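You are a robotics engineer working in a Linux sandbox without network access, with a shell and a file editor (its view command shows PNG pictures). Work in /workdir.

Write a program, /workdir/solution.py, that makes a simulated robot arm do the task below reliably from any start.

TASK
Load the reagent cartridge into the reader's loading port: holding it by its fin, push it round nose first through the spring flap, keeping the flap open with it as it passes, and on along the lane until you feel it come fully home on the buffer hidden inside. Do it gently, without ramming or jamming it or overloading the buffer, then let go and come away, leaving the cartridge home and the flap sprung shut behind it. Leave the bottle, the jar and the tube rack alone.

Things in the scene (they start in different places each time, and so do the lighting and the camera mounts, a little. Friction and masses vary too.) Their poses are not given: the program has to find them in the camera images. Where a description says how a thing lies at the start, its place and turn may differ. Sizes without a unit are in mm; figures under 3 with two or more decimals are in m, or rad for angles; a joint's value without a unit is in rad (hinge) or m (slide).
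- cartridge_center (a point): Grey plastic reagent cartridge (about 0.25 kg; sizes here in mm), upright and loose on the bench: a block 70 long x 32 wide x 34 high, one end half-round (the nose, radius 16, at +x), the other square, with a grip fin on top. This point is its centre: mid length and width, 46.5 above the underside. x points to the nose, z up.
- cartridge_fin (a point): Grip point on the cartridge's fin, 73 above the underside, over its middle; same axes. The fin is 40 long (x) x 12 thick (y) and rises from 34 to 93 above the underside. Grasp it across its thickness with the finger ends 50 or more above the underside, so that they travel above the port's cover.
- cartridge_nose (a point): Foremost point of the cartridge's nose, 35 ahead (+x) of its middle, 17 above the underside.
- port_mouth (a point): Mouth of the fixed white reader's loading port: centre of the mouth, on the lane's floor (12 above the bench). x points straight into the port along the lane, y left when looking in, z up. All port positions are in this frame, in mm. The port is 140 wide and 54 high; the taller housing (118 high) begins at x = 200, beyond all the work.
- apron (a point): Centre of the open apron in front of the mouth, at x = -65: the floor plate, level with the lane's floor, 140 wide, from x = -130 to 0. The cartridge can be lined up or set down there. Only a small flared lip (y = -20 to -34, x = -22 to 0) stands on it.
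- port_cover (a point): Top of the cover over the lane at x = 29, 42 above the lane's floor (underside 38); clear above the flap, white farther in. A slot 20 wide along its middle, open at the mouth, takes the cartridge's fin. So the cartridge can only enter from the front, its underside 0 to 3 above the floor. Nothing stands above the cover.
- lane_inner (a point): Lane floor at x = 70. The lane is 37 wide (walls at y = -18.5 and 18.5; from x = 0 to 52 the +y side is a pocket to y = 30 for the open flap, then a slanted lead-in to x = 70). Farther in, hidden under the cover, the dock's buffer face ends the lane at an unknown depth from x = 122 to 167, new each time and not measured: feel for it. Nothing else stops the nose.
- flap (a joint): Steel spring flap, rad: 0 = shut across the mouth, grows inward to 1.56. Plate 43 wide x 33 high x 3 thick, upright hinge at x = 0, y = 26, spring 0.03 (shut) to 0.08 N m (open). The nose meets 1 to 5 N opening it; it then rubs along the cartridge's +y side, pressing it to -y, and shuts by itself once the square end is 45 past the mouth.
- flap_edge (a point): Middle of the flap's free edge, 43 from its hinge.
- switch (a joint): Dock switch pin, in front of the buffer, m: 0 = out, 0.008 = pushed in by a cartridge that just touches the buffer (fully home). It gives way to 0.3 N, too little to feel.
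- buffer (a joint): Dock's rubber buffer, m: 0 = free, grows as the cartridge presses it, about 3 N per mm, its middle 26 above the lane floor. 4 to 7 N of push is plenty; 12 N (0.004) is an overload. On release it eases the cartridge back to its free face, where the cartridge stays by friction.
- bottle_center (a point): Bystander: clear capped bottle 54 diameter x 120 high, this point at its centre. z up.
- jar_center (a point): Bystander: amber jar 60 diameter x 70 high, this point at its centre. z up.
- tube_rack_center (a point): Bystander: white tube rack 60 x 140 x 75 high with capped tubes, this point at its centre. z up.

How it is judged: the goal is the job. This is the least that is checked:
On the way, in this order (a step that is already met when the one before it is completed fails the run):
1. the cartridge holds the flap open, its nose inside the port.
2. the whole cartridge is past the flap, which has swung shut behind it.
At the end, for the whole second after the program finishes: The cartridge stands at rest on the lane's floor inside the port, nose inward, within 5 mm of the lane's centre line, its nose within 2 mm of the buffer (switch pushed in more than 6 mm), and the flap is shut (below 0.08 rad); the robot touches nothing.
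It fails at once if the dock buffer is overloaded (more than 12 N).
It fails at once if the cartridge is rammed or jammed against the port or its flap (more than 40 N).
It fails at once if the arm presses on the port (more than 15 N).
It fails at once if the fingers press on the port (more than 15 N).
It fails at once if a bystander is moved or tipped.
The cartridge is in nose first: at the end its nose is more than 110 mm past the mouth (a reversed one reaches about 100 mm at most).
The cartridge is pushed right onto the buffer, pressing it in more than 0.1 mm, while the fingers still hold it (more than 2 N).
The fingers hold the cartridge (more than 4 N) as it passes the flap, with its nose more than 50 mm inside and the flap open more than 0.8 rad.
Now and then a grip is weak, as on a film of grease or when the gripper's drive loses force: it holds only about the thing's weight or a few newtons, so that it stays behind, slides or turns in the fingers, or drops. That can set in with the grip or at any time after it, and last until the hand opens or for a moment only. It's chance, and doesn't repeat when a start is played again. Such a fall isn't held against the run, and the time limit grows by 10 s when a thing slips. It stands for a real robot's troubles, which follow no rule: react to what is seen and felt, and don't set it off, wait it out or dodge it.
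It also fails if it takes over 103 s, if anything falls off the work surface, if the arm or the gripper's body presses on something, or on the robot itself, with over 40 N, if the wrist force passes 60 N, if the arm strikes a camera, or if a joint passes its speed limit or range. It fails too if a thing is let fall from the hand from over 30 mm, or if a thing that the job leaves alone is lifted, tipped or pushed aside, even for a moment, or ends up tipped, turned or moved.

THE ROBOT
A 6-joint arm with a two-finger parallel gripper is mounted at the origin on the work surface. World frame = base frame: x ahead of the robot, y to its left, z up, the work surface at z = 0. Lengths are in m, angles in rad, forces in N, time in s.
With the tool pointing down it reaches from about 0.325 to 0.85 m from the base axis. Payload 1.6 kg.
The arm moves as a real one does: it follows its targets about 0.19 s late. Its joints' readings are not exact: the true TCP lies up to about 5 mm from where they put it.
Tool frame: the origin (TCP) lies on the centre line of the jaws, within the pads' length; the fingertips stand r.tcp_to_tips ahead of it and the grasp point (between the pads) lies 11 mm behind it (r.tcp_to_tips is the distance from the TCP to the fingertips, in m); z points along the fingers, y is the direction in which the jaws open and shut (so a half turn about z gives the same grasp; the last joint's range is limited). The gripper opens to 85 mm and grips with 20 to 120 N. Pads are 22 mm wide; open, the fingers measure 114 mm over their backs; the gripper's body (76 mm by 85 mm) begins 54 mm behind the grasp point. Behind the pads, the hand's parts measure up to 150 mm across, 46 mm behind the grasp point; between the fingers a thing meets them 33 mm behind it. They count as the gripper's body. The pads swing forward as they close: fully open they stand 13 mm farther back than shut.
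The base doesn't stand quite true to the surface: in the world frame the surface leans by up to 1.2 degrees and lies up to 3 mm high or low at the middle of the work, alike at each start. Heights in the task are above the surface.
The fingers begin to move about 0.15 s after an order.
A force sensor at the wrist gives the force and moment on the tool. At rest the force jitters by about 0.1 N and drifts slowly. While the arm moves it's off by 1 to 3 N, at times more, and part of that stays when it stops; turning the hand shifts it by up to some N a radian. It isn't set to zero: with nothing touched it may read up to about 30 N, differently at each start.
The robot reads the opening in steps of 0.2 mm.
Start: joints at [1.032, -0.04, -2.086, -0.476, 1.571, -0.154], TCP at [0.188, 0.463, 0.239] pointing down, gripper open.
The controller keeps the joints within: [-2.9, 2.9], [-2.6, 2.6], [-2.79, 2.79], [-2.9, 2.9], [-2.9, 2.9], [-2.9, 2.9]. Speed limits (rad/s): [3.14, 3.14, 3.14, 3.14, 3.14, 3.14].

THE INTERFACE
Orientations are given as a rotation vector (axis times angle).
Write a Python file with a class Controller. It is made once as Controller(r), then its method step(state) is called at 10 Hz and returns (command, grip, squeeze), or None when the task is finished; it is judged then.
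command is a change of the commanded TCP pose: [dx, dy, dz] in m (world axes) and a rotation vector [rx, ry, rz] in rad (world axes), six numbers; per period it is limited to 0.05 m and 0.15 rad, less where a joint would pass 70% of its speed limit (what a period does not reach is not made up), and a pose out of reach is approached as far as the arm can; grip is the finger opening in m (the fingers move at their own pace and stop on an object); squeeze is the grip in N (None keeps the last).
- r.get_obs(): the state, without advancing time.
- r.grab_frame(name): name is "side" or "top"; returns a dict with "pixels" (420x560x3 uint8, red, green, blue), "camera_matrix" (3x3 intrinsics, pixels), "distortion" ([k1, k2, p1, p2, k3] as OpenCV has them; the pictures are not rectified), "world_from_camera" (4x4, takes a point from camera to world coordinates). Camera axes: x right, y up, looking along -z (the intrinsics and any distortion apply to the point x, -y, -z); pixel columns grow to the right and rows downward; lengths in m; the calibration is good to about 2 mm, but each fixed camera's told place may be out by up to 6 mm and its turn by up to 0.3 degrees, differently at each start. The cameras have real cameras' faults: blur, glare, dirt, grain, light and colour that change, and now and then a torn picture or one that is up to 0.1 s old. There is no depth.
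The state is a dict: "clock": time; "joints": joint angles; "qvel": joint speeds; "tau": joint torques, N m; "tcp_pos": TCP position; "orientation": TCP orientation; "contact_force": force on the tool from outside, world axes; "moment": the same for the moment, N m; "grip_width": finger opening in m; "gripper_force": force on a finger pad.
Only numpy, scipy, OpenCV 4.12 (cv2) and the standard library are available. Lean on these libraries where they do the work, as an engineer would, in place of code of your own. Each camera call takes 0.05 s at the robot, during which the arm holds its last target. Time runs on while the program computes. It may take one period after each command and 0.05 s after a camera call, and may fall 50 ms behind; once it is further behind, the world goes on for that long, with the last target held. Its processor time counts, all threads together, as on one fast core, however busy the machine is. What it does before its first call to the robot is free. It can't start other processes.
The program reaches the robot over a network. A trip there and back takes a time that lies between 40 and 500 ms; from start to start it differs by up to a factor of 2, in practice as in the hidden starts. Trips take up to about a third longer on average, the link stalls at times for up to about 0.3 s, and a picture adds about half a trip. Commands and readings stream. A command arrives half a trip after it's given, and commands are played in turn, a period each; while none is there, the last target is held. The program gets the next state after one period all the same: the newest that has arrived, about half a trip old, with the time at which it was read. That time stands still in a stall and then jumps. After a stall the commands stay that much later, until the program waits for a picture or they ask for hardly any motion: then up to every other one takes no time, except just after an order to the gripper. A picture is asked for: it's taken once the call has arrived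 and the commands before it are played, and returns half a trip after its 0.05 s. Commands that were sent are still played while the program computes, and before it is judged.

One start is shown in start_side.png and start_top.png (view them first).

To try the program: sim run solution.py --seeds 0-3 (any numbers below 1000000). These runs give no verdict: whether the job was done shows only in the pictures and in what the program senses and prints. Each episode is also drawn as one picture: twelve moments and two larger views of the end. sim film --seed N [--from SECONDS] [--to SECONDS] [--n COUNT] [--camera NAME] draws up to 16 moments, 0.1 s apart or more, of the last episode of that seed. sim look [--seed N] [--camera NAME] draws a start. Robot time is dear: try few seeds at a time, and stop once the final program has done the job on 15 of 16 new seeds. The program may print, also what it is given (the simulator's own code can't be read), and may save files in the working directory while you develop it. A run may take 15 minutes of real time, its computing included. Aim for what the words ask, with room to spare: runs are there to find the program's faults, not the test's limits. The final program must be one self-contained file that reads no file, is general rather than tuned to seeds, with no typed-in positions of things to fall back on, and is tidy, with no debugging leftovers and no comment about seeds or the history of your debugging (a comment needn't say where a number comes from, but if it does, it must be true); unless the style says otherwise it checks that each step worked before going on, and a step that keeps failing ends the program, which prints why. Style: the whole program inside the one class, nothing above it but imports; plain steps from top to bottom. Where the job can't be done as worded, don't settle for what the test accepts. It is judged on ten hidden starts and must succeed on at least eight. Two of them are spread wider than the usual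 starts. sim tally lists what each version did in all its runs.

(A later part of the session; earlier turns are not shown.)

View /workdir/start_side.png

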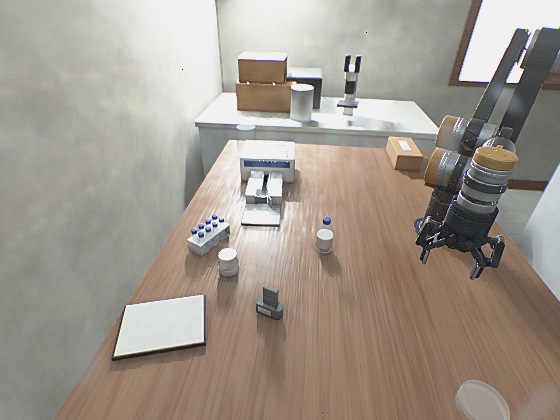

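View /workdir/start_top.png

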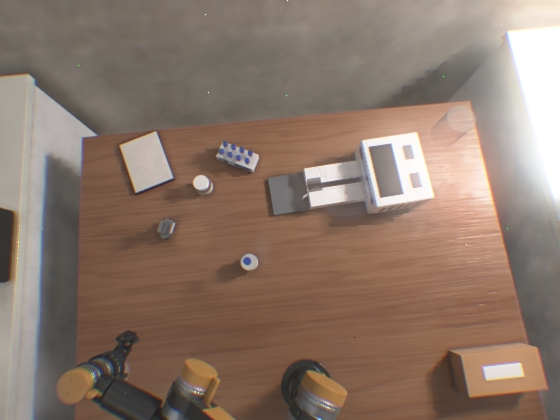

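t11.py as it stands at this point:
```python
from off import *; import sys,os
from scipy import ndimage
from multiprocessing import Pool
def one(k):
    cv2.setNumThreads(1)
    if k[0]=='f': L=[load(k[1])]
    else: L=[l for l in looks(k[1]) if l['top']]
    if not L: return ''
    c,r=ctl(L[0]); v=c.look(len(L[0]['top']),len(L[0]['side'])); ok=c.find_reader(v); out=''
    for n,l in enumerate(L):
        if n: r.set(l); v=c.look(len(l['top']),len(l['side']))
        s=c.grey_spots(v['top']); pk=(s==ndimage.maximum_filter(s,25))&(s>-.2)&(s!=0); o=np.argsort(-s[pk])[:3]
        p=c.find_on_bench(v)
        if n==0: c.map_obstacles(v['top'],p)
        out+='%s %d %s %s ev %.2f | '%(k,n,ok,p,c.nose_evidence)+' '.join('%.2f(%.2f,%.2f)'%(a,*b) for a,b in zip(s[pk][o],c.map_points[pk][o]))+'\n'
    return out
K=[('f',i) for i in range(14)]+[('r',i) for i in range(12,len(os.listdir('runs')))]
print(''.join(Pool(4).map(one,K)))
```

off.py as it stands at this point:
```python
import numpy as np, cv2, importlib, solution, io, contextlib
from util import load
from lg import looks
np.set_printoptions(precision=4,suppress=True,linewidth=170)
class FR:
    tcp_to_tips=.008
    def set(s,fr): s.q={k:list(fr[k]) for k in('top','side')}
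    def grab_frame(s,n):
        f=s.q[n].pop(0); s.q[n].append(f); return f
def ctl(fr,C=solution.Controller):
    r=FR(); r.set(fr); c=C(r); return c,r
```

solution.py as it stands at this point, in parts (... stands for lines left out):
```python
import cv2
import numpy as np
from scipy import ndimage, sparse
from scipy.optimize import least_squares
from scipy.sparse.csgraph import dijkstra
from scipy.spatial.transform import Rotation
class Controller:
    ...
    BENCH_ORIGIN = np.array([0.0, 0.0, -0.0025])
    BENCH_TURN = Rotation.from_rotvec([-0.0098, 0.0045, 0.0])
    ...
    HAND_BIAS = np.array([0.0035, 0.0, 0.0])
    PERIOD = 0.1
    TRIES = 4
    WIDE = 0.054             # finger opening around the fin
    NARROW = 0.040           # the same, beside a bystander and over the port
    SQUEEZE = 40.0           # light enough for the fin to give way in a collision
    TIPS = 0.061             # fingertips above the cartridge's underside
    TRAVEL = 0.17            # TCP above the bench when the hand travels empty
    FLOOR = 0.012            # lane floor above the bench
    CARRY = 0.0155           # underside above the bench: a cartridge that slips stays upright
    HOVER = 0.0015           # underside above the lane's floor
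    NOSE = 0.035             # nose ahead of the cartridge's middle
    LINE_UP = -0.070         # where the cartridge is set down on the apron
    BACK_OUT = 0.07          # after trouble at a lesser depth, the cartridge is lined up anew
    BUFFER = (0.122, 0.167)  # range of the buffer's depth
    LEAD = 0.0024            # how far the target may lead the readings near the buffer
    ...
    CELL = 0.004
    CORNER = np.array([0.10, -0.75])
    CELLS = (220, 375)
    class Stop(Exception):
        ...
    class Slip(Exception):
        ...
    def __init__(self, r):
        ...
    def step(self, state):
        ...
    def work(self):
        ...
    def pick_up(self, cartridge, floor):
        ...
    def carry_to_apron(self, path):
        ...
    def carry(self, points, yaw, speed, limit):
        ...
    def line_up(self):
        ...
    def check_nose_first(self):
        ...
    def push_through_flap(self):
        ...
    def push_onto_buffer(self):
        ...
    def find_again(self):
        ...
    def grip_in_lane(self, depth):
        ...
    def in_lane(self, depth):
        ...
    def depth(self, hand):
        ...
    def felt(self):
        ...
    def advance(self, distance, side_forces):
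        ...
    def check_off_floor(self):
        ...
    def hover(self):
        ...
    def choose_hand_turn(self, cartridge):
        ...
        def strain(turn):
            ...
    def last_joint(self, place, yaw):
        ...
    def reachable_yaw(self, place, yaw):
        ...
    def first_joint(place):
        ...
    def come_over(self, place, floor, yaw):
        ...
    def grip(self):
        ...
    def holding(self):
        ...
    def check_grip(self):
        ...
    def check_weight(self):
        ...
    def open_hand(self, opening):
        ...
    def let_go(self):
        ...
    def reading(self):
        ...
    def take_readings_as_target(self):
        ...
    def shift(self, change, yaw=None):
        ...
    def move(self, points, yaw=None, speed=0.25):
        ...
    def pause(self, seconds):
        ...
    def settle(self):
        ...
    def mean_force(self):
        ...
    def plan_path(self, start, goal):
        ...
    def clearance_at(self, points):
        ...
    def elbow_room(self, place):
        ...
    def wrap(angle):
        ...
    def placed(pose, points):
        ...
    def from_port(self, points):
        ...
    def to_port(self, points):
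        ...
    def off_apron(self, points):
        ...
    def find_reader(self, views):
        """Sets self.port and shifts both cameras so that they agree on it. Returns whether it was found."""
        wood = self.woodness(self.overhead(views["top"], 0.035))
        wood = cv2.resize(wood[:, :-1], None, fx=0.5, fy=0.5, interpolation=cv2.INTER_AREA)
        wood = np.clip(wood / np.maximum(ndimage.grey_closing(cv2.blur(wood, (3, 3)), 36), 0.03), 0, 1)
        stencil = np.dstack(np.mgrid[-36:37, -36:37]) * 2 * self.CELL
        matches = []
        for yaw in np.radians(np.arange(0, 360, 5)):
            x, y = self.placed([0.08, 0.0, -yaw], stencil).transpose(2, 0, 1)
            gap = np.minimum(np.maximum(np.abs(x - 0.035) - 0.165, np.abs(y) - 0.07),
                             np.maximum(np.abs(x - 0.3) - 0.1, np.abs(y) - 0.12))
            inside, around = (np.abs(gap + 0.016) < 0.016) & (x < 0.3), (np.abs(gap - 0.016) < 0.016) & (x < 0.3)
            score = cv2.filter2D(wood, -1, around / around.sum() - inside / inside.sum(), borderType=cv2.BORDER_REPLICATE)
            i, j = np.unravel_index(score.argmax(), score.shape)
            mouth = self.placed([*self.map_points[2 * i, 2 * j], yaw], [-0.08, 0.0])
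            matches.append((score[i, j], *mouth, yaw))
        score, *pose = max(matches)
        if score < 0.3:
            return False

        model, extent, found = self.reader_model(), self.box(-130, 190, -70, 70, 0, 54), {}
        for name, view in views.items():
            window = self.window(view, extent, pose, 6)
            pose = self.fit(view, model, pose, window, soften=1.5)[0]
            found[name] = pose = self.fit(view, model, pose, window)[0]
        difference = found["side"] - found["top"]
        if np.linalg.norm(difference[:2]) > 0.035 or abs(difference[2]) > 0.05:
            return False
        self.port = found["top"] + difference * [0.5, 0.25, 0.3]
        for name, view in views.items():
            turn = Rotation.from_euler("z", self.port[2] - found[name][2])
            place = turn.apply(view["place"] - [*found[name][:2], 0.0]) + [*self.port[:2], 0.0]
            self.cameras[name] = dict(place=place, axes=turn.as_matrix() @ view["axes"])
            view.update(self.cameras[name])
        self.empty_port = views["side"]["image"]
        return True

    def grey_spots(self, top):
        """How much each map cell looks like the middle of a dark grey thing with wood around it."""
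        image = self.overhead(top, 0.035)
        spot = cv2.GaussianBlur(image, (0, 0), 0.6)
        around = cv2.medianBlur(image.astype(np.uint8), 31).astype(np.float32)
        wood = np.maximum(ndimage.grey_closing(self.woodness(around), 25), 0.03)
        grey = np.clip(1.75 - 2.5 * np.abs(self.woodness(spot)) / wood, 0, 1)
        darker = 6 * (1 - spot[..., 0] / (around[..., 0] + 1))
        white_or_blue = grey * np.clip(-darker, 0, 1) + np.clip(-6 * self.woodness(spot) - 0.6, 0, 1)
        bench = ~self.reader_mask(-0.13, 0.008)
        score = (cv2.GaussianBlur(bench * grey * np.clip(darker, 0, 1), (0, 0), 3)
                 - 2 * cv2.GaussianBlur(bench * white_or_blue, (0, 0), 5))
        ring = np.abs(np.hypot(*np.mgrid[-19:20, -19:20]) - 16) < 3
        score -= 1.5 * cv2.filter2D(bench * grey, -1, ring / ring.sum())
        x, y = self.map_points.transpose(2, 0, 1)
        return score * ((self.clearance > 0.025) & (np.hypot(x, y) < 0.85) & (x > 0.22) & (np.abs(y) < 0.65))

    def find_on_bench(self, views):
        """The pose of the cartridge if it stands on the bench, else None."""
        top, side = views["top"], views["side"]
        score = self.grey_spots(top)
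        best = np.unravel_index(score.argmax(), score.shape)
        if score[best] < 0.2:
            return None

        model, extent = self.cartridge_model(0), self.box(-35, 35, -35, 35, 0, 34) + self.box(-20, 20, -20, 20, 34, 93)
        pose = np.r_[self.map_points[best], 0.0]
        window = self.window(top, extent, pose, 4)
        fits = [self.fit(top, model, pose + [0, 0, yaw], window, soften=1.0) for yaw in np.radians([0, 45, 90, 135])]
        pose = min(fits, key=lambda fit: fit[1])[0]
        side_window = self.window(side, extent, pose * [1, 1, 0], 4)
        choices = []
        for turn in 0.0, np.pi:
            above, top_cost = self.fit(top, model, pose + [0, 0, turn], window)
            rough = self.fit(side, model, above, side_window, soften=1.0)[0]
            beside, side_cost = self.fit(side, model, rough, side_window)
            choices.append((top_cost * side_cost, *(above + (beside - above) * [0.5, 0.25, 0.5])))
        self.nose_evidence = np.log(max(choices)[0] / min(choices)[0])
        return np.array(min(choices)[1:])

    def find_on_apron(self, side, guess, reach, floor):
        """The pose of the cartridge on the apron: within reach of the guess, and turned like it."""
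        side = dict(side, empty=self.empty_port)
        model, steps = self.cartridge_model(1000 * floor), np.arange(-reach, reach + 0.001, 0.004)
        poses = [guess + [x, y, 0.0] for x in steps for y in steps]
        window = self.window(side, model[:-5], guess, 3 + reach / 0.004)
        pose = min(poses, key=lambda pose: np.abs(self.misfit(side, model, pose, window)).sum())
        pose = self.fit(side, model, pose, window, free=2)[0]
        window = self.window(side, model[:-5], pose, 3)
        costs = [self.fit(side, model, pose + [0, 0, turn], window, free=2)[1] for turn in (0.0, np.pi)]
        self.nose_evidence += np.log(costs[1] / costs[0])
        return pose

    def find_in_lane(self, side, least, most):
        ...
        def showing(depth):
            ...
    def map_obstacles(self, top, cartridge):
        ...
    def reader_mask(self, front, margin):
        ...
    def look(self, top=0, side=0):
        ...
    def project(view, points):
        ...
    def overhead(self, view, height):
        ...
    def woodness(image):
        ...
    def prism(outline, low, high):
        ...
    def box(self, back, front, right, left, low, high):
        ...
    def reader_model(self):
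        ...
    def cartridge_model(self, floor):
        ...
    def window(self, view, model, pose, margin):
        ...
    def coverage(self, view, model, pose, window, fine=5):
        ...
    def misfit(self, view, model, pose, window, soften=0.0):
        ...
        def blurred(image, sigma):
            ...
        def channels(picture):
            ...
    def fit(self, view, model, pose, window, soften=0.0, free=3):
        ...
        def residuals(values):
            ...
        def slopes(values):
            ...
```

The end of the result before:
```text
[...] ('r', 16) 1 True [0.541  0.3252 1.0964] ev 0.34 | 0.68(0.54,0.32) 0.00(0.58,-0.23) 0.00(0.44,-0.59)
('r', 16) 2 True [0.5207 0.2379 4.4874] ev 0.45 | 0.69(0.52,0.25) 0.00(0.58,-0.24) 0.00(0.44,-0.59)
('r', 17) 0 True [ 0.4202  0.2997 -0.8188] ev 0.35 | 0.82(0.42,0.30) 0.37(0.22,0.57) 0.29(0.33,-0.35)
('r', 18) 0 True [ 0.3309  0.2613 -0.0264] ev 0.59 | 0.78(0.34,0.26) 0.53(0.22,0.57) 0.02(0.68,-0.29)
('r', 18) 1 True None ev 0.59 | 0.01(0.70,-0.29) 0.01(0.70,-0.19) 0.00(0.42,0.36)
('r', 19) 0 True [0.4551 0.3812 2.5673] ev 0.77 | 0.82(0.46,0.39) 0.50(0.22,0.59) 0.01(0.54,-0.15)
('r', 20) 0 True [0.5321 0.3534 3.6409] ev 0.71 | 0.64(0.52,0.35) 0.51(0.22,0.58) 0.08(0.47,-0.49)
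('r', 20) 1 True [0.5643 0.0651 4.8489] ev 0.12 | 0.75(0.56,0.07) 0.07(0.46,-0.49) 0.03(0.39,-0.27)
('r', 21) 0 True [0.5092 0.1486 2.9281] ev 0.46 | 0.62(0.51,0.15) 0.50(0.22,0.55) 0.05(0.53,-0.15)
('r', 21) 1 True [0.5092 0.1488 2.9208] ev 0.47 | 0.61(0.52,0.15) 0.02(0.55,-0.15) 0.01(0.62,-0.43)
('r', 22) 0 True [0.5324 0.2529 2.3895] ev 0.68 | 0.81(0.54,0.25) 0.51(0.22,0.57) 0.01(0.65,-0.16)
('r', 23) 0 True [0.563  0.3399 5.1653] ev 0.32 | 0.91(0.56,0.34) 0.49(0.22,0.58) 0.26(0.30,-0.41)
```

```bash
cd /workdir; python3 - <<'E'
exec(open('ed.py').read())
rep('''        x, y = self.map_points.transpose(2, 0, 1)
        return score * ((self.clearance > 0.025) & (np.hypot(x, y) < 0.85) & (x > 0.22) & (np.abs(y) < 0.65))
''','''        sight = self.target - top["place"]
        hand = top["place"][:2] + sight[:2] * (0.035 - top["place"][2]) / sight[2]
        x, y = self.map_points.transpose(2, 0, 1)
        in_reach = (np.abs(np.hypot(x, y) - 0.575) < 0.275) & (x > 0.24) & (np.abs(y) < 0.65)
        return score * (in_reach & (np.hypot(x - hand[0], y - hand[1]) > 0.13) & (self.clearance > 0.025))
''')
rep("if score[best] < 0.2:","if score[best] < 0.25:")
save()
E
sed -i 's/c=C(r); return c,r/c=C(r); c.target=np.array([.19,.463,.245]); return c,r/' off.py; export OMP_NUM_THREADS=1 OPENBLAS_NUM_THREADS=1; python3 t11.py | cut -c1-130; cat solution.py | sed -n 1,345p; awk 'length>120' solution.py
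```

```text
('f', 0) 0 True [ 0.6208  0.2841 -0.7697] ev 0.86 | 0.85(0.63,0.28) 0.00(0.62,-0.17) 0.00(0.30,-0.55)
('f', 1) 0 True [0.51   0.2593 5.3779] ev 0.32 | 0.44(0.51,0.26) 0.03(0.31,-0.43) 0.01(0.51,0.02)
('f', 2) 0 True [0.5658 0.2237 4.2038] ev 0.40 | 0.47(0.56,0.22) 0.05(0.61,-0.22) 0.01(0.47,-0.09)
('f', 3) 0 True [0.4297 0.0814 5.5352] ev 0.37 | 0.54(0.42,0.09) 0.01(0.68,-0.25) 0.00(0.26,0.37)
('f', 4) 0 True [ 0.53    0.2154 -0.6936] ev 0.46 | 0.85(0.54,0.21) 0.08(0.26,-0.25) 0.00(0.53,-0.09)
('f', 5) 0 True [0.5436 0.2327 3.9701] ev 0.34 | 0.77(0.54,0.23) 0.01(0.50,-0.32) 0.00(0.33,-0.29)
('f', 6) 0 True [0.4126 0.1645 1.296 ] ev 0.21 | 0.79(0.41,0.16) 0.01(0.35,-0.43) 0.00(0.60,-0.15)
('f', 7) 0 True [0.4617 0.1368 1.2879] ev 0.22 | 0.73(0.46,0.14) 0.02(0.41,-0.45) 0.00(0.31,-0.18)
('f', 8) 0 True [0.4869 0.2821 1.689 ] ev 0.35 | 0.73(0.48,0.28) 0.00(0.72,-0.04) 0.00(0.72,-0.24)
('f', 9) 0 True [0.4872 0.1853 4.8399] ev 0.20 | 0.67(0.48,0.19) 0.01(0.65,-0.01) 0.01(0.66,-0.08)
('f', 10) 0 True [ 0.4466  0.4403 -0.9952] ev 0.59 | 0.90(0.45,0.44) 0.05(0.30,-0.47) 0.00(0.58,-0.26)
('f', 11) 0 True [0.5981 0.1357 2.0309] ev 0.64 | 0.87(0.60,0.14) 0.05(0.46,-0.10) 0.00(0.32,-0.30)
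('f', 12) 0 True [0.5069 0.283  2.9628] ev 0.37 | 0.62(0.50,0.28) 0.01(0.68,-0.17) 0.01(0.52,-0.19)
('f', 13) 0 True [0.5977 0.2512 5.4368] ev 0.44 | 0.76(0.60,0.24) 0.16(0.47,-0.29) 0.03(0.66,-0.30)
('r', 12) 0 True [0.5069 0.2829 2.9663] ev 0.35 | 0.62(0.50,0.28) 0.01(0.67,-0.23) 0.01(0.53,-0.13)
('r', 13) 0 True [0.5976 0.2514 5.4524] ev 0.45 | 0.75(0.60,0.25) 0.14(0.47,-0.29) 0.05(0.66,-0.30)
('r', 13) 1 True [0.5988 0.2532 5.4225] ev 0.45 | 0.75(0.60,0.25) 0.08(0.46,-0.28) 0.01(0.66,-0.29)
('r', 15) 0 True [0.5504 0.2651 0.9428] ev 0.34 | 0.65(0.54,0.26) 0.00(0.72,-0.03) 0.00(0.58,-0.09)
('r', 16) 0 True [0.5417 0.3244 1.0717] ev 0.30 | 0.66(0.54,0.32) 0.02(0.57,-0.23) 0.00(0.54,-0.34)
('r', 16) 1 True [0.541  0.3252 1.0964] ev 0.34 | 0.68(0.54,0.32) 0.00(0.58,-0.23) 0.00(0.44,-0.59)
('r', 16) 2 True [0.5207 0.2379 4.4874] ev 0.45 | 0.69(0.52,0.25) 0.00(0.58,-0.24) 0.00(0.44,-0.59)
('r', 17) 0 True [ 0.4202  0.2997 -0.8188] ev 0.35 | 0.82(0.42,0.30) 0.29(0.33,-0.35) 0.00(0.28,-0.47)
('r', 18) 0 True [ 0.3309  0.2613 -0.0264] ev 0.59 | 0.78(0.34,0.26) 0.02(0.68,-0.29) 0.02(0.69,-0.19)
('r', 18) 1 True None ev 0.59 | 0.01(0.70,-0.29) 0.01(0.70,-0.19) 0.00(0.42,0.36)
('r', 19) 0 True [0.4551 0.3812 2.5673] ev 0.77 | 0.82(0.46,0.39) 0.01(0.54,-0.15) 0.00(0.82,-0.23)
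('r', 20) 0 True [0.5321 0.3534 3.6409] ev 0.71 | 0.64(0.52,0.35) 0.08(0.47,-0.49) 0.00(0.39,-0.27)
('r', 20) 1 True [0.5643 0.0651 4.8489] ev 0.12 | 0.75(0.56,0.07) 0.07(0.46,-0.49) 0.03(0.39,-0.27)
('r', 21) 0 True [0.5092 0.1486 2.9281] ev 0.46 | 0.62(0.51,0.15) 0.05(0.53,-0.15) 0.00(0.60,-0.30)
('r', 21) 1 True [0.5092 0.1488 2.9208] ev 0.47 | 0.61(0.52,0.15) 0.02(0.55,-0.15) 0.01(0.62,-0.43)
('r', 22) 0 True [0.5324 0.2529 2.3895] ev 0.68 | 0.81(0.54,0.25) 0.01(0.65,-0.16) 0.00(0.82,-0.19)
('r', 23) 0 True [0.563  0.3399 5.1653] ev 0.32 | 0.91(0.56,0.34) 0.26(0.30,-0.41) 0.01(0.57,-0.28)

import cv2
import numpy as np
from scipy import ndimage, sparse
from scipy.optimize import least_squares
from scipy.sparse.csgraph import dijkstra
from scipy.spatial.transform import Rotation


class Controller:
    """Loads the cartridge into the reader.

    The work is written as generators that yield one command a period; work() is the plan.
    Positions are in the bench frame (z = 0 on the bench) and poses are (x, y, yaw).
    Lengths are in m, except in the shape models, which are in mm.
    """

    # The bench's height and lean in the arm's own readings, measured by touching it at six points.
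    BENCH_ORIGIN = np.array([0.0, 0.0, -0.0025])
    BENCH_TURN = Rotation.from_rotvec([-0.0098, 0.0045, 0.0])
    # How far the cameras see the hand from where its readings put it, on average.
    HAND_BIAS = np.array([0.0035, 0.0, 0.0])

    PERIOD = 0.1
    TRIES = 4
    WIDE = 0.054             # finger opening around the fin
    NARROW = 0.040           # the same, beside a bystander and over the port
    SQUEEZE = 40.0           # light enough for the fin to give way in a collision
    TIPS = 0.061             # fingertips above the cartridge's underside
    TRAVEL = 0.17            # TCP above the bench when the hand travels empty
    FLOOR = 0.012            # lane floor above the bench
    CARRY = 0.0155           # underside above the bench: a cartridge that slips stays upright
    HOVER = 0.0015           # underside above the lane's floor
    NOSE = 0.035             # nose ahead of the cartridge's middle
    LINE_UP = -0.070         # where the cartridge is set down on the apron
    BACK_OUT = 0.07          # after trouble at a lesser depth, the cartridge is lined up anew
    BUFFER = (0.122, 0.167)  # range of the buffer's depth
    LEAD = 0.0024            # how far the target may lead the readings near the buffer

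    # The bird's-eye map of the bench.
    CELL = 0.004
    CORNER = np.array([0.10, -0.75])
    CELLS = (220, 375)

    class Stop(Exception):
        """The job can't go on."""

    class Slip(Exception):
        """The cartridge is not held or not moving as it should."""

    def __init__(self, r):
        self.r = r
        self.hand_height = self.TIPS + r.tcp_to_tips
        self.opening = self.WIDE
        self.aim = 0.0           # sideways correction learnt from being stuck at the mouth
        self.floor_alarms = 0
        self.trimmed = False
        self.cameras = {}
        self.clearance = np.ones(self.CELLS)
        rows, columns = np.indices(self.CELLS)
        self.map_points = np.dstack([rows, columns]) * self.CELL + self.CORNER
        self.plan = self.work()

    def step(self, state):
        self.state = state
        self.force = self.BENCH_TURN.inv().apply(state["contact_force"])
        try:
            return next(self.plan), self.opening, self.SQUEEZE
        except self.Stop as reason:
            print(f"Stopped: {reason}.")
            return None
        except StopIteration:
            return None

    # ------------------------------------------------------------------ the plan

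    def work(self):
        # 1. Find the reader, the cartridge and what is in the way.
        self.take_readings_as_target()
        self.rest = self.target, self.yaw
        for _ in range(self.TRIES):
            views = self.look(top=3, side=3)
            cartridge = self.find_on_bench(views) if self.find_reader(views) else None
            if cartridge is not None:
                break
        else:
            raise self.Stop("the reader or the cartridge is not to be seen")
        self.map_obstacles(views["top"], cartridge)

        # 2. Carry the cartridge to the apron and line it up. If it slips, find it and start again.
        floor = 0.0
        for _ in range(self.TRIES):
            try:
                path = self.plan_path(cartridge[:2], self.from_port([self.LINE_UP, 0.0]))
                yield from self.pick_up(cartridge, floor)
                yield from self.carry_to_apron(path)
                yield from self.line_up()
                self.check_nose_first()
                break
            except self.Slip as trouble:
                print(f"At {self.state['clock']:.0f} s, on the way to the apron: {trouble}.")
                cartridge, floor = yield from self.find_again()
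        else:
            raise self.Stop("the cartridge could not be brought to the apron")

        # 3. Push it home, let go, and see that it stands where the buffer was felt.
        #    After trouble it is gripped anew: on the apron if it is near the mouth, else where it stands.
        seen, deepest, presses = None, 0.0, 0
        for attempt in range(self.TRIES):
            pressed = False
            try:
                if seen is not None:
                    yield from self.grip_in_lane(seen)
                if attempt and self.depth(self.target) < self.BACK_OUT:
                    yield from self.move(self.in_lane(self.LINE_UP + self.NOSE), speed=0.035)
                    yield from self.line_up()
                yield from self.push_through_flap()
                yield from self.push_onto_buffer()
                pressed, presses = True, presses + 1
            except self.Slip as trouble:
                print(f"At {self.state['clock']:.0f} s, in the port: {trouble}.")
            depth, held, seen = self.depth(self.target), self.holding(), None
            deepest = max(deepest, depth)
            if held and depth < self.BACK_OUT:
                continue
            yield from self.let_go()
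            seen = self.find_in_lane(self.look(side=2)["side"], depth - (0.035 if held else 0.1), deepest + 0.01)
            if pressed and (seen > depth - 0.015 or presses > 1):
                print(f"Done: the cartridge is home, its nose {1000 * depth:.0f} mm inside.")
                return
        yield from self.let_go()
        raise self.Stop("the cartridge could not be pushed home")

    def pick_up(self, cartridge, floor):
        """Grips the fin, lifts the cartridge to carrying height and feels for its weight."""
        self.hand_turn = self.choose_hand_turn(cartridge)
        place = cartridge[:2] + self.elbow_room(cartridge[:2])
        self.opening = np.interp(self.clearance_at(place[None])[0], [0.05, 0.07], [self.NARROW, self.WIDE])
        yield from self.come_over(place, floor, cartridge[2] + self.hand_turn)
        yield from self.grip()
        yield from self.move([*place, self.hand_height + self.CARRY], speed=0.03)
        yield from self.pause(0.8)
        yield from self.check_weight()

    def carry_to_apron(self, path):
        """Carries the cartridge low, turning it where there is room, and creeps over the apron's edge."""
        clearance, off_apron = self.clearance_at(path), self.off_apron(path)
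        near, over = np.argmax(off_apron < 0.052), np.argmax(off_apron < 0.008)
        clear = min(np.argmax(clearance > 0.06), near)
        path = np.c_[path, np.full(len(path), self.target[2])]
        path[0] = self.target
        yaw = self.reachable_yaw(path[-1], self.port[2] + self.hand_turn)
        yield from self.carry(path[:clear + 1], None, speed=0.06, limit=4.0)
        yield from self.carry(path[clear:near + 1], yaw if clearance[clear] > 0.05 else None, speed=0.12, limit=6.0)
        try:
            yield from self.carry(path[near:over + 1], None, speed=0.016, limit=3.5)
        except self.Slip:
            if self.holding():
                yield from self.move(path[near], speed=0.06)
                yield from self.pause(0.4)
            raise
        yield from self.carry(path[over:], yaw, speed=0.07, limit=6.0)

    def carry(self, points, yaw, speed, limit):
        """A move that ends if the grip fails or the force suddenly changes by more than the limit."""
        forces = []
        for command in self.move(points, yaw, speed):
            yield command
            self.check_grip()
            forces.append(self.force)
            if np.linalg.norm(self.force - np.median(forces[-20:], axis=0)) > limit:
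                raise self.Slip("the cartridge has run into something")

    def line_up(self):
        """Stands the cartridge flat on the apron, so that its height in the hand is exact, and aims it."""
        place = self.target[:2]
        yield from self.pause(0.4)
        yield from self.open_hand(0.026)
        yield from self.move([*place, self.hand_height + self.FLOOR], speed=0.02)
        yield from self.settle()
        yield from self.grip()
        yield from self.hover()
        seen = self.find_on_apron(self.look(side=3)["side"], np.r_[place, self.port[2]], 0.024, self.FLOOR + self.HOVER)
        self.offset = self.to_port(place) - self.to_port(seen[:2]) + [0.0, self.aim]
        self.doubt = 0.0
        yield from self.check_weight()

    def check_nose_first(self):
        if self.nose_evidence < 0.0:
            self.hand_turn += np.pi
            self.nose_evidence = -self.nose_evidence
            raise self.Slip("the cartridge is the wrong way round")

    def push_through_flap(self):
        """Pushes on to just short of where the buffer might be, yielding to the lip and the walls."""
        yield from self.move(self.in_lane(self.depth(self.target)), speed=0.015)
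        while self.depth(self.target) < self.BUFFER[0] - 0.006 - self.doubt:
            depth, force = self.depth(self.reading()), self.felt()
            if force[0] < -1.2:
                # A flap felt sooner than expected means that the nose is farther in than was seen.
                self.doubt = np.clip(-0.002 - depth, self.doubt, 0.015)
            if force[0] < -7.5:
                if depth < 0.03:
                    # Either the lip pushes the nose to the left, or the fin has met the cover left of the slot.
                    self.aim += 0.004 if force[1] > 1.0 else -0.004
                yield from self.move(self.in_lane(depth - 0.003), speed=0.04)
                raise self.Slip("the cartridge is stuck")
            self.check_grip()
            self.check_off_floor()
            speed = 0.008 if -0.015 < self.depth(self.target) < 0.028 else 0.013
            yield self.advance(speed * self.PERIOD, side_forces=(-3.5, 1.5))
        yield from self.pause(0.9)

    def push_onto_buffer(self):
        """Feels along the lane until the buffer pushes back firmly."""
        drag = np.clip(-self.felt()[0], 0.0, 1.5)
        for _ in range(3):
            # The target never leads the readings by more than the buffer can take, however late they are.
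            while -self.felt()[0] < drag + 2.0:
                self.check_grip()
                self.check_off_floor()
                if self.depth(self.target) > self.BUFFER[1] + 0.01 + self.doubt:
                    raise self.Slip("the buffer was not felt")
                lead = self.depth(self.target) - self.depth(self.reading())
                yield self.advance(np.clip(self.LEAD - lead, 0.0, 0.0004), side_forces=(-2.0, 1.5))
            yield from self.pause(1.0)
            self.check_grip()
            if -self.felt()[0] > drag + 3.5:
                return
            yield self.advance(0.0008, side_forces=(-2.0, 1.5))
            yield from self.pause(0.9)
        raise self.Slip("the fingers slide instead of pressing the buffer")

    def find_again(self):
        """Lets go of a cartridge that slipped on the way. Returns its pose and the height it stands at."""
        left_at = np.r_[self.target[:2], self.yaw - self.hand_turn]
        yield from self.let_go()
        yield from self.move(*self.rest)
        views = self.look(top=2, side=2)
        cartridge = self.find_on_bench(views)
        if cartridge is not None:
            return cartridge, 0.0
        if self.off_apron(left_at[:2]) > 0.0:
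            raise self.Stop("the cartridge is lost from sight")
        return self.find_on_apron(views["side"], left_at, 0.048, self.FLOOR), self.FLOOR

    def grip_in_lane(self, depth):
        yield from self.come_over(self.in_lane(depth)[:2], self.FLOOR, self.yaw)
        yield from self.grip()
        yield from self.hover()
        yield from self.pause(0.9)
        self.doubt = 0.012

    # ------------------------------------------------------------------ in the lane

    def in_lane(self, depth):
        """The hand's target for the cartridge on the lane's centre line with its nose at the depth."""
        return np.r_[self.from_port(self.offset + [depth - self.NOSE, 0.0]), self.target[2]]

    def depth(self, hand):
        return self.to_port(hand[:2])[0] - self.offset[0] + self.NOSE

    def felt(self):
        """The force on the cartridge in the port's frame, its weight included."""
        return self.placed([0.0, 0.0, -self.port[2]], self.force - self.empty_force)

    def advance(self, distance, side_forces):
        """A step along the lane, giving way to side forces outside the range and to floor and cover."""
        force = self.felt()[1:]
        excess = force - np.clip(force, [side_forces[0], -5.5], [side_forces[1], 1.0])
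        sideways, up = np.clip(excess * [4e-5, 1e-5], -0.0003, 0.0003)
        self.offset[1] += sideways
        return self.shift(self.placed([0.0, 0.0, self.port[2]], [distance, sideways, up]))

    def check_off_floor(self):
        """A cartridge that has slid or turned in the fingers rests on the floor, and would wedge.

        The force sensor drifts, so this is believed only a limited number of times.
        """
        self.resting = self.resting + 1 if self.felt()[2] > -0.35 * self.weight else 0
        if self.resting > 3 and self.floor_alarms < 2:
            self.floor_alarms += 1
            raise self.Slip("the cartridge has dropped to the floor")

    def hover(self):
        self.resting = 0
        yield from self.move([*self.target[:2], self.hand_height + self.FLOOR + self.HOVER], speed=0.01)

    # ------------------------------------------------------------------ the hand

    def choose_hand_turn(self, cartridge):
        """Of the two equal grasps, the one that keeps the last joint farthest from its limits."""
        home = np.r_[self.from_port([self.BUFFER[0], 0.0]), self.port[2]]

        def strain(turn):
            return max(abs(self.last_joint(pose, pose[2] + turn)) for pose in (cartridge, self.port, home))

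        return min((0.0, np.pi), key=strain)

    def last_joint(self, place, yaw):
        return self.wrap(self.first_joint(place) - yaw)

    def reachable_yaw(self, place, yaw):
        """The yaw, give or take full turns, that lies within the last joint's range."""
        return self.first_joint(place) - self.last_joint(place, yaw)

    @staticmethod
    def first_joint(place):
        """The base joint's angle; the hand hangs 76 mm to the left of the arm's plane."""
        return np.arctan2(place[1], place[0]) - np.arcsin(0.076 / np.hypot(place[0], place[1]))

    def come_over(self, place, floor, yaw):
        """Brings the open fingers down on either side of a fin."""
        yield from self.move([*place, self.TRAVEL], self.reachable_yaw(place, yaw))
        yield from self.move([*place, floor + self.hand_height + 0.035], speed=0.15)
        yield from self.move([*place, floor + self.hand_height], speed=0.04)
        yield from self.settle()

    def grip(self):
        self.empty_force = yield from self.mean_force()
        self.opening = 0.0
        for _ in range(18):
            yield from self.pause(self.PERIOD)
            if self.state["gripper_force"] > 0.7 * self.SQUEEZE:
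                break
        self.check_grip()

    def holding(self):
        return 0.009 < self.state["grip_width"] < 0.016

    def check_grip(self):
        if not self.holding():
            raise self.Slip("the fin is not between the fingers")
        if self.state["gripper_force"] < 8.0:
            raise self.Slip("the grip has lost its force")

    def check_weight(self):
        weight = self.empty_force[2] - (yield from self.mean_force())[2]
        self.check_grip()
        if weight < 1.2:
            raise self.Slip("the cartridge did not come up with the hand")
        self.weight = weight

    def open_hand(self, opening):
        self.opening = opening
        for _ in range(25):
            score = cv2.filter2D(wood, -1, around / around.sum() - inside / inside.sum(), borderType=cv2.BORDER_REPLICATE)
        bins = labels.reshape(height, fine, width, fine) + count * np.arange(height * width).reshape(height, 1, width, 1)
            return np.column_stack([(residuals(values + d) - residuals(values - d)) / (2 * d.sum()) for d in np.diag(steps)])
```

```bash
cd /workdir; python3 - <<'E'
exec(open('ed.py').read())
rep('''self.yaw - self.hand_turn]
        yield from self.let_go()''','''self.yaw - self.hand_turn]
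        yield from self.pause(0.3)
        yield from self.let_go()''')
rep('''        if cartridge is not None:
            return cartridge, 0.0
        if self.off_apron(left_at[:2]) > 0.0:''','''        on_apron = self.off_apron(left_at[:2]) == 0.0
        if cartridge is not None and (not on_apron or np.linalg.norm(cartridge[:2] - left_at[:2]) < 0.2):
            return cartridge, 0.0
        if not on_apron:''')
rep('''            choices.append((top_cost * side_cost, *(above + (beside - above) * [0.5, 0.25, 0.5])))
''','''            difference = np.clip(beside - above, [-0.008, -0.008, -0.15], [0.008, 0.008, 0.15])
            choices.append((top_cost * side_cost, *(above + difference * [0.5, 0.25, 0.5])))
''')
rep('''            score = cv2.filter2D(wood, -1, around / around.sum() - inside / inside.sum(), borderType=cv2.BORDER_REPLICATE)
''','''            kernel = around / around.sum() - inside / inside.sum()
            score = cv2.filter2D(wood, -1, kernel, borderType=cv2.BORDER_REPLICATE)
''')
rep('''        bins = labels.reshape(height, fine, width, fine) + count * np.arange(height * width).reshape(height, 1, width, 1)
''','''        pixel_numbers = np.arange(height * width).reshape(height, 1, width, 1)
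        bins = labels.reshape(height, fine, width, fine) + count * pixel_numbers
''')
rep('''            return np.column_stack([(residuals(values + d) - residuals(values - d)) / (2 * d.sum()) for d in np.diag(steps)])
''','''            return np.column_stack([residuals(values + d) - residuals(values - d) for d in np.diag(steps)]) / (2 * steps)
'''.replace("return np.column_stack([residuals(values + d) - residuals(values - d) for d in np.diag(steps)]) / (2 * steps)","changes = [residuals(values + step) - residuals(values - step) for step in np.diag(steps)]\n            return np.column_stack(changes) / (2 * steps)"))
between("        self.aim = 0.0 ","        rows, columns = np.indices",'''        self.trimmed = False
        self.port = None          # pose of the port's mouth
        self.cameras = {}         # each camera's corrected place
        self.empty_port = None    # side picture of the reader before the work
        self.nose_evidence = 0.0  # how much better the pictures fit the nose where it is believed than reversed
        self.hand_turn = 0.0      # the hand's yaw less the cartridge's
        self.offset = None        # the hand's place less the cartridge's, in the port's frame
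        self.aim = 0.0            # sideways correction learnt from being stuck at the mouth
        self.doubt = 0.0          # how much the nose's depth may be out
        self.floor_alarms = 0
        self.clearance = np.ones(self.CELLS)
''')
rep('''"""The pose of the cartridge on the apron: within reach of the guess, and turned like it."""''','''"""The pose of the cartridge on the apron, near the guess and turned like it. Adds to the nose's evidence."""''')
rep('''        window = self.window(side, model[:-5], guess, 3 + reach / 0.004)''','''        body = model[:-5]
        window = self.window(side, body, guess, 3 + reach / 0.004)''')
rep("self.window(side, model[:-5], pose, 3)","self.window(side, body, pose, 3)")
rep('''        wood = self.woodness(self.overhead(views["top"], 0.035))
''','''        # Roughly: where the reader's outline, at any turn, best parts wood from not wood.
        wood = self.woodness(self.overhead(views["top"], 0.035))
''')
rep('''        model, extent, found = self.reader_model()''','''        # Exactly: fit its shape in each picture. The side camera is weak along its line of sight, y.
        model, extent, found = self.reader_model()''')
save()
E
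awk 'length>120' solution.py; sed -n '350,$p' solution.py; sim run solution.py --seeds 100-103
```

```text

    def open_hand(self, opening):
        self.opening = opening
        for _ in range(25):
            yield from self.pause(self.PERIOD)
            if self.state["grip_width"] > opening - 0.004:
                return
        raise self.Stop("the hand does not open")

    def let_go(self):
        yield from self.open_hand(self.NARROW)
        yield from self.move([*self.target[:2], self.TRAVEL], speed=0.15)

    # ------------------------------------------------------------------ motion

    def reading(self):
        return self.BENCH_TURN.inv().apply(self.state["tcp_pos"] - self.BENCH_ORIGIN) + self.HAND_BIAS

    def take_readings_as_target(self):
        self.target = self.reading()
        self.attitude = self.BENCH_TURN.inv() * Rotation.from_rotvec(self.state["orientation"])
        heading = self.attitude.apply([1.0, 0.0, 0.0])
        self.yaw = self.reachable_yaw(self.target, np.arctan2(heading[1], heading[0]))

    def shift(self, change, yaw=None):
        """The command that shifts the target and points the hand straight down."""
        self.yaw = self.yaw if yaw is None else yaw
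        attitude = Rotation.from_euler("xz", [np.pi, self.yaw])
        turn = (attitude * self.attitude.inv()).as_rotvec()
        self.target, self.attitude = self.target + change, attitude
        return self.BENCH_TURN.apply([change, turn]).ravel()

    def move(self, points, yaw=None, speed=0.25):
        """Moves smoothly through the points, at the given mean speed."""
        points = np.vstack([self.target, points])
        distance = np.r_[0.0, np.cumsum(np.linalg.norm(np.diff(points, axis=0), axis=1))]
        start, turn = self.yaw, 0.0 if yaw is None else yaw - self.yaw
        steps = int(max(distance[-1] / speed, abs(turn) / 0.9) / self.PERIOD) + 2
        pace = np.minimum(np.minimum(np.arange(steps) + 1, steps - np.arange(steps)), 4)
        for done in np.cumsum(pace) / pace.sum():
            point = [np.interp(done * distance[-1], distance, axis) for axis in points.T]
            yield self.shift(point - self.target, start + done * turn)

    def pause(self, seconds):
        for _ in range(round(seconds / self.PERIOD)):
            yield np.zeros(6)

    def settle(self):
        """Waits until the arm has played its commands and stands still."""
        yield from self.pause(0.7)
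        for _ in range(30):
            before, clock = self.reading(), self.state["clock"]
            yield from self.pause(self.PERIOD)
            still = np.linalg.norm(self.reading() - before) < 0.001 * (self.state["clock"] - clock)
            if still and np.linalg.norm(self.reading() - self.target) < 0.004:
                break
        else:
            raise self.Stop("the arm does not reach its target")
        if not self.trimmed:
            # The very first readings lie a little off the arm's real target; this takes that error out.
            goal, yaw, self.trimmed = self.target, self.yaw, True
            self.take_readings_as_target()
            yield self.shift(goal - self.target, yaw)
            yield from self.pause(0.3)

    def mean_force(self):
        forces = []
        for _ in range(3):
            yield from self.pause(self.PERIOD)
            forces.append(self.force)
        return np.mean(forces, axis=0)

    def plan_path(self, start, goal):
        """The shortest way over the map that keeps well clear of everything."""
        clearance = self.clearance[::2, ::2]
        points = self.map_points[::2, ::2]
        radius = np.linalg.norm(points, axis=2)
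        cost = 1 + (np.maximum(0.08 - clearance, 0) / 0.01) ** 3 + 100.0 * ((radius < 0.34) | (radius > 0.82))
        index = np.arange(cost.size).reshape(cost.shape)
        here = index[1:-1, 1:-1].ravel()
        there = np.concatenate([here + i * cost.shape[1] + j for i, j in ((0, 1), (1, 0), (1, 1), (1, -1))])
        here, points, cost = np.tile(here, 4), points.reshape(-1, 2), cost.ravel()
        effort = np.linalg.norm(points[here] - points[there], axis=1) * (cost[here] + cost[there])
        graph = sparse.csr_matrix((effort, (here, there)), shape=(cost.size, cost.size))
        first, last = (np.linalg.norm(points - end, axis=1).argmin() for end in (start, goal))
        towards_goal = dijkstra(graph, directed=False, indices=last, return_predecessors=True)[1]
        route = [first]
        while route[-1] != last:
            route.append(towards_goal[route[-1]])
        path = np.vstack([start, ndimage.uniform_filter1d(points[route], 3, axis=0, mode="nearest")[1:-1], goal])
        clearance = self.clearance_at(path)
        if clearance.min() < min(0.04, clearance[0] - 0.004):
            raise self.Stop("there is no free way from the cartridge to the apron")
        return path

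    def clearance_at(self, points):
        return ndimage.map_coordinates(self.clearance, ((points - self.CORNER) / self.CELL).T, order=1, mode="nearest")

    def elbow_room(self, place):
        """A small shift of the grasp away from a bystander that stands close."""
        slope = (self.clearance_at(place + 0.005 * np.eye(2)) - self.clearance_at(place - 0.005 * np.eye(2))) / 0.01
        return slope * np.clip(0.2 * (0.06 - self.clearance_at(place[None])), 0.0, 0.004)

    # ------------------------------------------------------------------ frames

    @staticmethod
    def wrap(angle):
        return (angle + np.pi) % (2 * np.pi) - np.pi

    @staticmethod
    def placed(pose, points):
        """Points (2D or 3D) of a thing at the pose, in the bench frame."""
        points = np.array(points, float)
        cos, sin = np.cos(pose[2]), np.sin(pose[2])
        points[..., :2] = points[..., :2] @ [[cos, sin], [-sin, cos]] + pose[:2]
        return points

    def from_port(self, points):
        return self.placed(self.port, points)

    def to_port(self, points):
        return self.placed([0.0, 0.0, -self.port[2]], points - self.port[:2])

    def off_apron(self, points):
        x, y = self.to_port(points).T
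        return np.hypot(np.maximum(-0.13 - x, 0), np.maximum(np.abs(y) - 0.07, 0))

    # ------------------------------------------------------------------ finding things

    def find_reader(self, views):
        """Sets self.port and shifts both cameras so that they agree on it. Returns whether it was found."""
        # Roughly: where the reader's outline, at any turn, best parts wood from not wood.
        wood = self.woodness(self.overhead(views["top"], 0.035))
        wood = cv2.resize(wood[:, :-1], None, fx=0.5, fy=0.5, interpolation=cv2.INTER_AREA)
        wood = np.clip(wood / np.maximum(ndimage.grey_closing(cv2.blur(wood, (3, 3)), 36), 0.03), 0, 1)
        stencil = np.dstack(np.mgrid[-36:37, -36:37]) * 2 * self.CELL
        matches = []
        for yaw in np.radians(np.arange(0, 360, 5)):
            x, y = self.placed([0.08, 0.0, -yaw], stencil).transpose(2, 0, 1)
            gap = np.minimum(np.maximum(np.abs(x - 0.035) - 0.165, np.abs(y) - 0.07),
                             np.maximum(np.abs(x - 0.3) - 0.1, np.abs(y) - 0.12))
            inside, around = (np.abs(gap + 0.016) < 0.016) & (x < 0.3), (np.abs(gap - 0.016) < 0.016) & (x < 0.3)
            kernel = around / around.sum() - inside / inside.sum()
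            score = cv2.filter2D(wood, -1, kernel, borderType=cv2.BORDER_REPLICATE)
            i, j = np.unravel_index(score.argmax(), score.shape)
            mouth = self.placed([*self.map_points[2 * i, 2 * j], yaw], [-0.08, 0.0])
            matches.append((score[i, j], *mouth, yaw))
        score, *pose = max(matches)
        if score < 0.3:
            return False

        # Exactly: fit its shape in each picture. The side camera is weak along its line of sight, y.
        model, extent, found = self.reader_model(), self.box(-130, 190, -70, 70, 0, 54), {}
        for name, view in views.items():
            window = self.window(view, extent, pose, 6)
            pose = self.fit(view, model, pose, window, soften=1.5)[0]
            found[name] = pose = self.fit(view, model, pose, window)[0]
        difference = found["side"] - found["top"]
        if np.linalg.norm(difference[:2]) > 0.035 or abs(difference[2]) > 0.05:
            return False
        self.port = found["top"] + difference * [0.5, 0.25, 0.3]
        for name, view in views.items():
            turn = Rotation.from_euler("z", self.port[2] - found[name][2])
            place = turn.apply(view["place"] - [*found[name][:2], 0.0]) + [*self.port[:2], 0.0]
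            self.cameras[name] = dict(place=place, axes=turn.as_matrix() @ view["axes"])
            view.update(self.cameras[name])
        self.empty_port = views["side"]["image"]
        return True

    def grey_spots(self, top):
        """How much each map cell looks like the middle of a dark grey thing with wood around it."""
        image = self.overhead(top, 0.035)
        spot = cv2.GaussianBlur(image, (0, 0), 0.6)
        around = cv2.medianBlur(image.astype(np.uint8), 31).astype(np.float32)
        wood = np.maximum(ndimage.grey_closing(self.woodness(around), 25), 0.03)
        grey = np.clip(1.75 - 2.5 * np.abs(self.woodness(spot)) / wood, 0, 1)
        darker = 6 * (1 - spot[..., 0] / (around[..., 0] + 1))
        white_or_blue = grey * np.clip(-darker, 0, 1) + np.clip(-6 * self.woodness(spot) - 0.6, 0, 1)
        bench = ~self.reader_mask(-0.13, 0.008)
        score = (cv2.GaussianBlur(bench * grey * np.clip(darker, 0, 1), (0, 0), 3)
                 - 2 * cv2.GaussianBlur(bench * white_or_blue, (0, 0), 5))
        ring = np.abs(np.hypot(*np.mgrid[-19:20, -19:20]) - 16) < 3
        score -= 1.5 * cv2.filter2D(bench * grey, -1, ring / ring.sum())
        sight = self.target - top["place"]
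        hand = top["place"][:2] + sight[:2] * (0.035 - top["place"][2]) / sight[2]
        x, y = self.map_points.transpose(2, 0, 1)
        in_reach = (np.abs(np.hypot(x, y) - 0.575) < 0.275) & (x > 0.24) & (np.abs(y) < 0.65)
        return score * (in_reach & (np.hypot(x - hand[0], y - hand[1]) > 0.13) & (self.clearance > 0.025))

    def find_on_bench(self, views):
        """The pose of the cartridge if it stands on the bench, else None."""
        top, side = views["top"], views["side"]
        score = self.grey_spots(top)
        best = np.unravel_index(score.argmax(), score.shape)
        if score[best] < 0.25:
            return None

        model, extent = self.cartridge_model(0), self.box(-35, 35, -35, 35, 0, 34) + self.box(-20, 20, -20, 20, 34, 93)
        pose = np.r_[self.map_points[best], 0.0]
        window = self.window(top, extent, pose, 4)
        fits = [self.fit(top, model, pose + [0, 0, yaw], window, soften=1.0) for yaw in np.radians([0, 45, 90, 135])]
        pose = min(fits, key=lambda fit: fit[1])[0]
        side_window = self.window(side, extent, pose * [1, 1, 0], 4)
        choices = []
        for turn in 0.0, np.pi:
            above, top_cost = self.fit(top, model, pose + [0, 0, turn], window)
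            rough = self.fit(side, model, above, side_window, soften=1.0)[0]
            beside, side_cost = self.fit(side, model, rough, side_window)
            difference = np.clip(beside - above, [-0.008, -0.008, -0.15], [0.008, 0.008, 0.15])
            choices.append((top_cost * side_cost, *(above + difference * [0.5, 0.25, 0.5])))
        self.nose_evidence = np.log(max(choices)[0] / min(choices)[0])
        return np.array(min(choices)[1:])

    def find_on_apron(self, side, guess, reach, floor):
        """The pose of the cartridge on the apron, near the guess and turned like it. Adds to the nose's evidence."""
        side = dict(side, empty=self.empty_port)
        model, steps = self.cartridge_model(1000 * floor), np.arange(-reach, reach + 0.001, 0.004)
        poses = [guess + [x, y, 0.0] for x in steps for y in steps]
        body = model[:-5]
        window = self.window(side, body, guess, 3 + reach / 0.004)
        pose = min(poses, key=lambda pose: np.abs(self.misfit(side, model, pose, window)).sum())
        pose = self.fit(side, model, pose, window, free=2)[0]
        window = self.window(side, body, pose, 3)
        costs = [self.fit(side, model, pose + [0, 0, turn], window, free=2)[1] for turn in (0.0, np.pi)]
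        self.nose_evidence += np.log(costs[1] / costs[0])
        return pose

    def find_in_lane(self, side, least, most):
        """The depth of the nose of a cartridge on the lane's line, from what the cover leaves in sight."""
        side = dict(side, empty=self.empty_port)

        def showing(depth):
            middle = 1000 * (depth - self.NOSE)
            body = self.box(middle - 35, min(middle + 30, 0), -16, 16, 12, 46) if middle < 35 else []
            return body + self.box(middle - 20, middle + 20, -6, 6, 46, 105)

        depths = np.arange(max(least, -0.06), most, 0.002)
        window = self.window(side, showing(depths[0]) + showing(depths[-1]), self.port, 4)
        return min(depths, key=lambda depth: np.abs(self.misfit(side, showing(depth), self.port, window)).sum())

    def map_obstacles(self, top, cartridge):
        """Sets self.clearance: how far each map cell is from the nearest thing but the cartridge."""
        blocked = np.ones(self.CELLS, bool)
        for height in 0.005, 0.06:
            wood = self.woodness(cv2.GaussianBlur(self.overhead(top, height), (0, 0), 0.7))
            blocked &= ndimage.binary_closing(wood < 0.42 * ndimage.grey_closing(cv2.blur(wood, (5, 5)), 27))
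        blocked = ndimage.binary_opening(blocked, np.ones((3, 3)))
        x, y = np.abs(self.placed([0, 0, -cartridge[2]], self.map_points - cartridge[:2])).transpose(2, 0, 1)
        blocked &= ~((x < 0.05) & (y < 0.032)) & ~self.reader_mask(-0.13, 0.012)
        self.clearance = ndimage.distance_transform_edt(~(blocked | self.reader_mask(-0.005, 0.0))) * self.CELL

    def reader_mask(self, front, margin):
        x, y = self.to_port(self.map_points).transpose(2, 0, 1)
        return (x > front - margin) & (x < 0.45) & (np.abs(y) < np.where(x < 0.18, 0.07, 0.13) + margin)

    # ------------------------------------------------------------------ pictures

    def look(self, top=0, side=0):
        """A view from each camera: the median of some pictures, with the camera's calibration."""
        views = {}
        for name, count, blur in ("top", top, 0.75), ("side", side, 0.35):
            if not count:
                continue
            frames = [self.r.grab_frame(name) for _ in range(count)]
            mount, turn = frames[0]["world_from_camera"], self.BENCH_TURN.inv()
            views[name] = dict(image=np.median([frame["pixels"] for frame in frames], axis=0).astype(np.float32),
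                               matrix=frames[0]["camera_matrix"], distortion=frames[0]["distortion"], blur=blur,
                               place=turn.apply(mount[:3, 3] - self.BENCH_ORIGIN),
                               axes=turn.as_matrix() @ mount[:3, :3] * [1, -1, -1])
            views[name].update(self.cameras.get(name, {}))
        return views

    @staticmethod
    def project(view, points):
        local = (points.reshape(-1, 3) - view["place"]) @ view["axes"]
        pixels = cv2.projectPoints(local, np.zeros(3), np.zeros(3), view["matrix"], view["distortion"])[0]
        return pixels.reshape(*points.shape[:-1], 2)

    def overhead(self, view, height):
        """The picture laid out on the map, true for things at the given height."""
        points = self.map_points[2::5, 2::5]
        pixels = self.project(view, np.dstack([points, np.full(points.shape[:2], height)])).astype(np.float32)
        return cv2.remap(view["image"], cv2.resize(pixels, self.CELLS[::-1]), None, cv2.INTER_LINEAR,
                         borderMode=cv2.BORDER_REPLICATE)

    @staticmethod
    def woodness(image):
        """How much redder than blue a colour is: high on the bench, near zero on grey and white."""
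        return (image[..., 0] - image[..., 2]) / (image[..., 0] + image[..., 2] + 10)

    # ------------------------------------------------------------------ shape models

    @staticmethod
    def prism(outline, low, high):
        """The walls and the top of an upright prism on an anticlockwise outline."""
        faces = [[(*a, low), (*b, low), (*b, high), (*a, high)] for a, b in zip(outline, outline[1:] + outline[:1])]
        return [np.array(face) / 1000 for face in faces + [[(*corner, high) for corner in outline]]]

    def box(self, back, front, right, left, low, high):
        """Its faces in the order -y, +x, +y, -x, top."""
        return self.prism([(back, right), (front, right), (front, left), (back, left)], low, high)

    def reader_model(self):
        """A model is a list of faces in the order in which they are painted."""
        housing, apron = self.box(200, 400, -120, 120, 0, 118), self.box(-130, 0, -70, 70, 0, 12)
        port = self.box(0, 200, -70, 70, 0, 54)[:3:2] + self.box(0, 200, -70, 70, 12, 54)[3:]
        flap_and_window = self.box(0, 52, -18.5, 30, 12, 54)[3:]
        slot = self.box(0, 52, -10, 10, 12, 54)[4:] + self.box(52, 200, -10, 10, 12, 54)[4:]
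        lip = self.prism([(-22, -34), (-20, -37), (0, -23), (0, -20)], 12, 50)
        return housing + apron + port + flap_and_window + slot + lip

    def cartridge_model(self, floor):
        nose = [(19 + 16 * np.cos(angle), 16 * np.sin(angle)) for angle in np.radians(np.arange(-90, 91, 45))]
        body = self.prism([(-35, -16), *nose, (-35, 16)], floor, floor + 34)
        labels = self.box(-31, 11, -16, 16, floor + 8, floor + 26)[:3:2]
        return body + labels + self.box(-20, 20, -6, 6, floor + 34, floor + 93)

    def window(self, view, model, pose, margin):
        """The slices of the picture that hold the model."""
        pixels = self.project(view, self.placed(pose, np.vstack(model)))
        size = np.array(view["image"].shape[1::-1])
        low = np.clip(pixels.min(axis=0) - margin, 0, size - 10).astype(int)
        high = np.clip(pixels.max(axis=0) + margin + 1, low + 10, size).astype(int)
        return np.s_[low[1]:high[1], low[0]:high[0]]

    def coverage(self, view, model, pose, window, fine=5):
        """For each pixel, the share that the background and each visible face take of it."""
        rows, columns = window
        height, width = rows.stop - rows.start, columns.stop - columns.start
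        pixels = self.project(view, self.placed(pose, np.vstack(model))) - [columns.start, rows.start]
        corners = np.rint(16 * (fine * (pixels + 0.5) - 0.5)).astype(np.int32)
        labels, count = np.zeros((height * fine, width * fine), np.uint8), 1
        for outline in np.split(corners, np.cumsum([len(face) for face in model[:-1]])):
            if cv2.contourArea(outline, oriented=True) < 0:
                cv2.fillConvexPoly(labels, outline, count, shift=4)
                count += 1
        pixel_numbers = np.arange(height * width).reshape(height, 1, width, 1)
        bins = labels.reshape(height, fine, width, fine) + count * pixel_numbers
        cover = np.bincount(bins.ravel(), minlength=height * width * count).reshape(height, width, count)
        return cover.astype(np.float32) / fine ** 2

    def misfit(self, view, model, pose, window, soften=0.0):
        """The picture minus the model, in brightness and tint. Each face takes the grey that suits it best.

        Behind the model lies the view's "empty" picture if it has one, and else what surrounds the model.
        """
        def blurred(image, sigma):
            return cv2.GaussianBlur(image, (0, 0), max(sigma, 0.1)).reshape(image.shape)

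        def channels(picture):
            return blurred(picture[window], soften) @ np.float32([[0.3, 1.4], [0.6, 0.0], [0.1, -1.4]])

        image, empty = channels(view["image"]), channels(view["empty"]) if "empty" in view else 0.0
        cover = blurred(self.coverage(view, model, pose, window), np.hypot(view["blur"], soften))
        clear = cover[..., :1] ** 6 + 1e-6
        background = empty + blurred((image - empty) * clear, 1.6 + soften) / blurred(clear, 1.6 + soften)
        rest = (image - cover[..., :1] * background).reshape(-1, 2)
        shares = cover[..., 1:].reshape(len(rest), -1)
        means = rest.sum(axis=0) / (shares.sum() + 1e-6)
        colours = [np.linalg.solve(shares.T @ shares + pull * np.eye(shares.shape[1]), shares.T @ channel + pull * mean)
                   for channel, mean, pull in zip(rest.T, means, (0.3, 10.0))]
        error = (rest - shares @ np.transpose(colours)).reshape(image.shape)
        return (error - 0.9 * blurred(error, 2.5 + soften)).ravel()

    def fit(self, view, model, pose, window, soften=0.0, free=3):
        """The best pose near the given one, and its cost. Only the first `free` values change."""
        steps = (np.array([1, 1, 2 / np.ptp(np.vstack(model)[:, 0])]) * 0.001 * (1 + soften))[:free]

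        def residuals(values):
            return self.misfit(view, model, np.r_[values, pose[free:]], window, soften)

        def slopes(values):
            changes = [residuals(values + step) - residuals(values - step) for step in np.diag(steps)]
            return np.column_stack(changes) / (2 * steps)

        result = least_squares(residuals, pose[:free], slopes, x_scale=steps, loss="soft_l1", f_scale=10.0,
                               max_nfev=7, ftol=1e-3)
        return np.r_[result.x, pose[free:]], result.cost
seed 100: ran (66.67 s, 1.06 s of it while the program computed)
  peaks (forces smoothed over 0.04 s; joint_speed as a share of its limit): {'wrist_N': 5.91, 'joint_speed': 0.34}
  printed:
    Done: the cartridge is home, its nose 167 mm inside.
seed 101: ran (63.38 s, 1.08 s of it while the program computed)
  peaks (forces smoothed over 0.04 s; joint_speed as a share of its limit): {'wrist_N': 6.21, 'joint_speed': 0.28}
  printed:
    At 30 s, in the port: the cartridge has dropped to the floor.
    Done: the cartridge is home, its nose 137 mm inside.
seed 102: ran (57.1 s, 0.77 s of it while the program computed)
  peaks (forces smoothed over 0.04 s; joint_speed as a share of its limit): {'wrist_N': 5.83, 'joint_speed': 0.3}
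  printed:
    Done: the cartridge is home, its nose 156 mm inside.
seed 103: ran (63.56 s, 0.81 s of it while the program computed)
  peaks (forces smoothed over 0.04 s; joint_speed as a share of its limit): {'wrist_N': 5.82, 'joint_speed': 0.22}
  printed:
    Done: the cartridge is home, its nose 163 mm inside.
seed 100 drawn, picture: /workdir/pics/film_46_100.png
seed 101 drawn, picture: /workdir/pics/film_46_101.png
seed 102 drawn, picture: /workdir/pics/film_46_102.png
seed 103 drawn, picture: /workdir/pics/film_46_103.png
4 run
```

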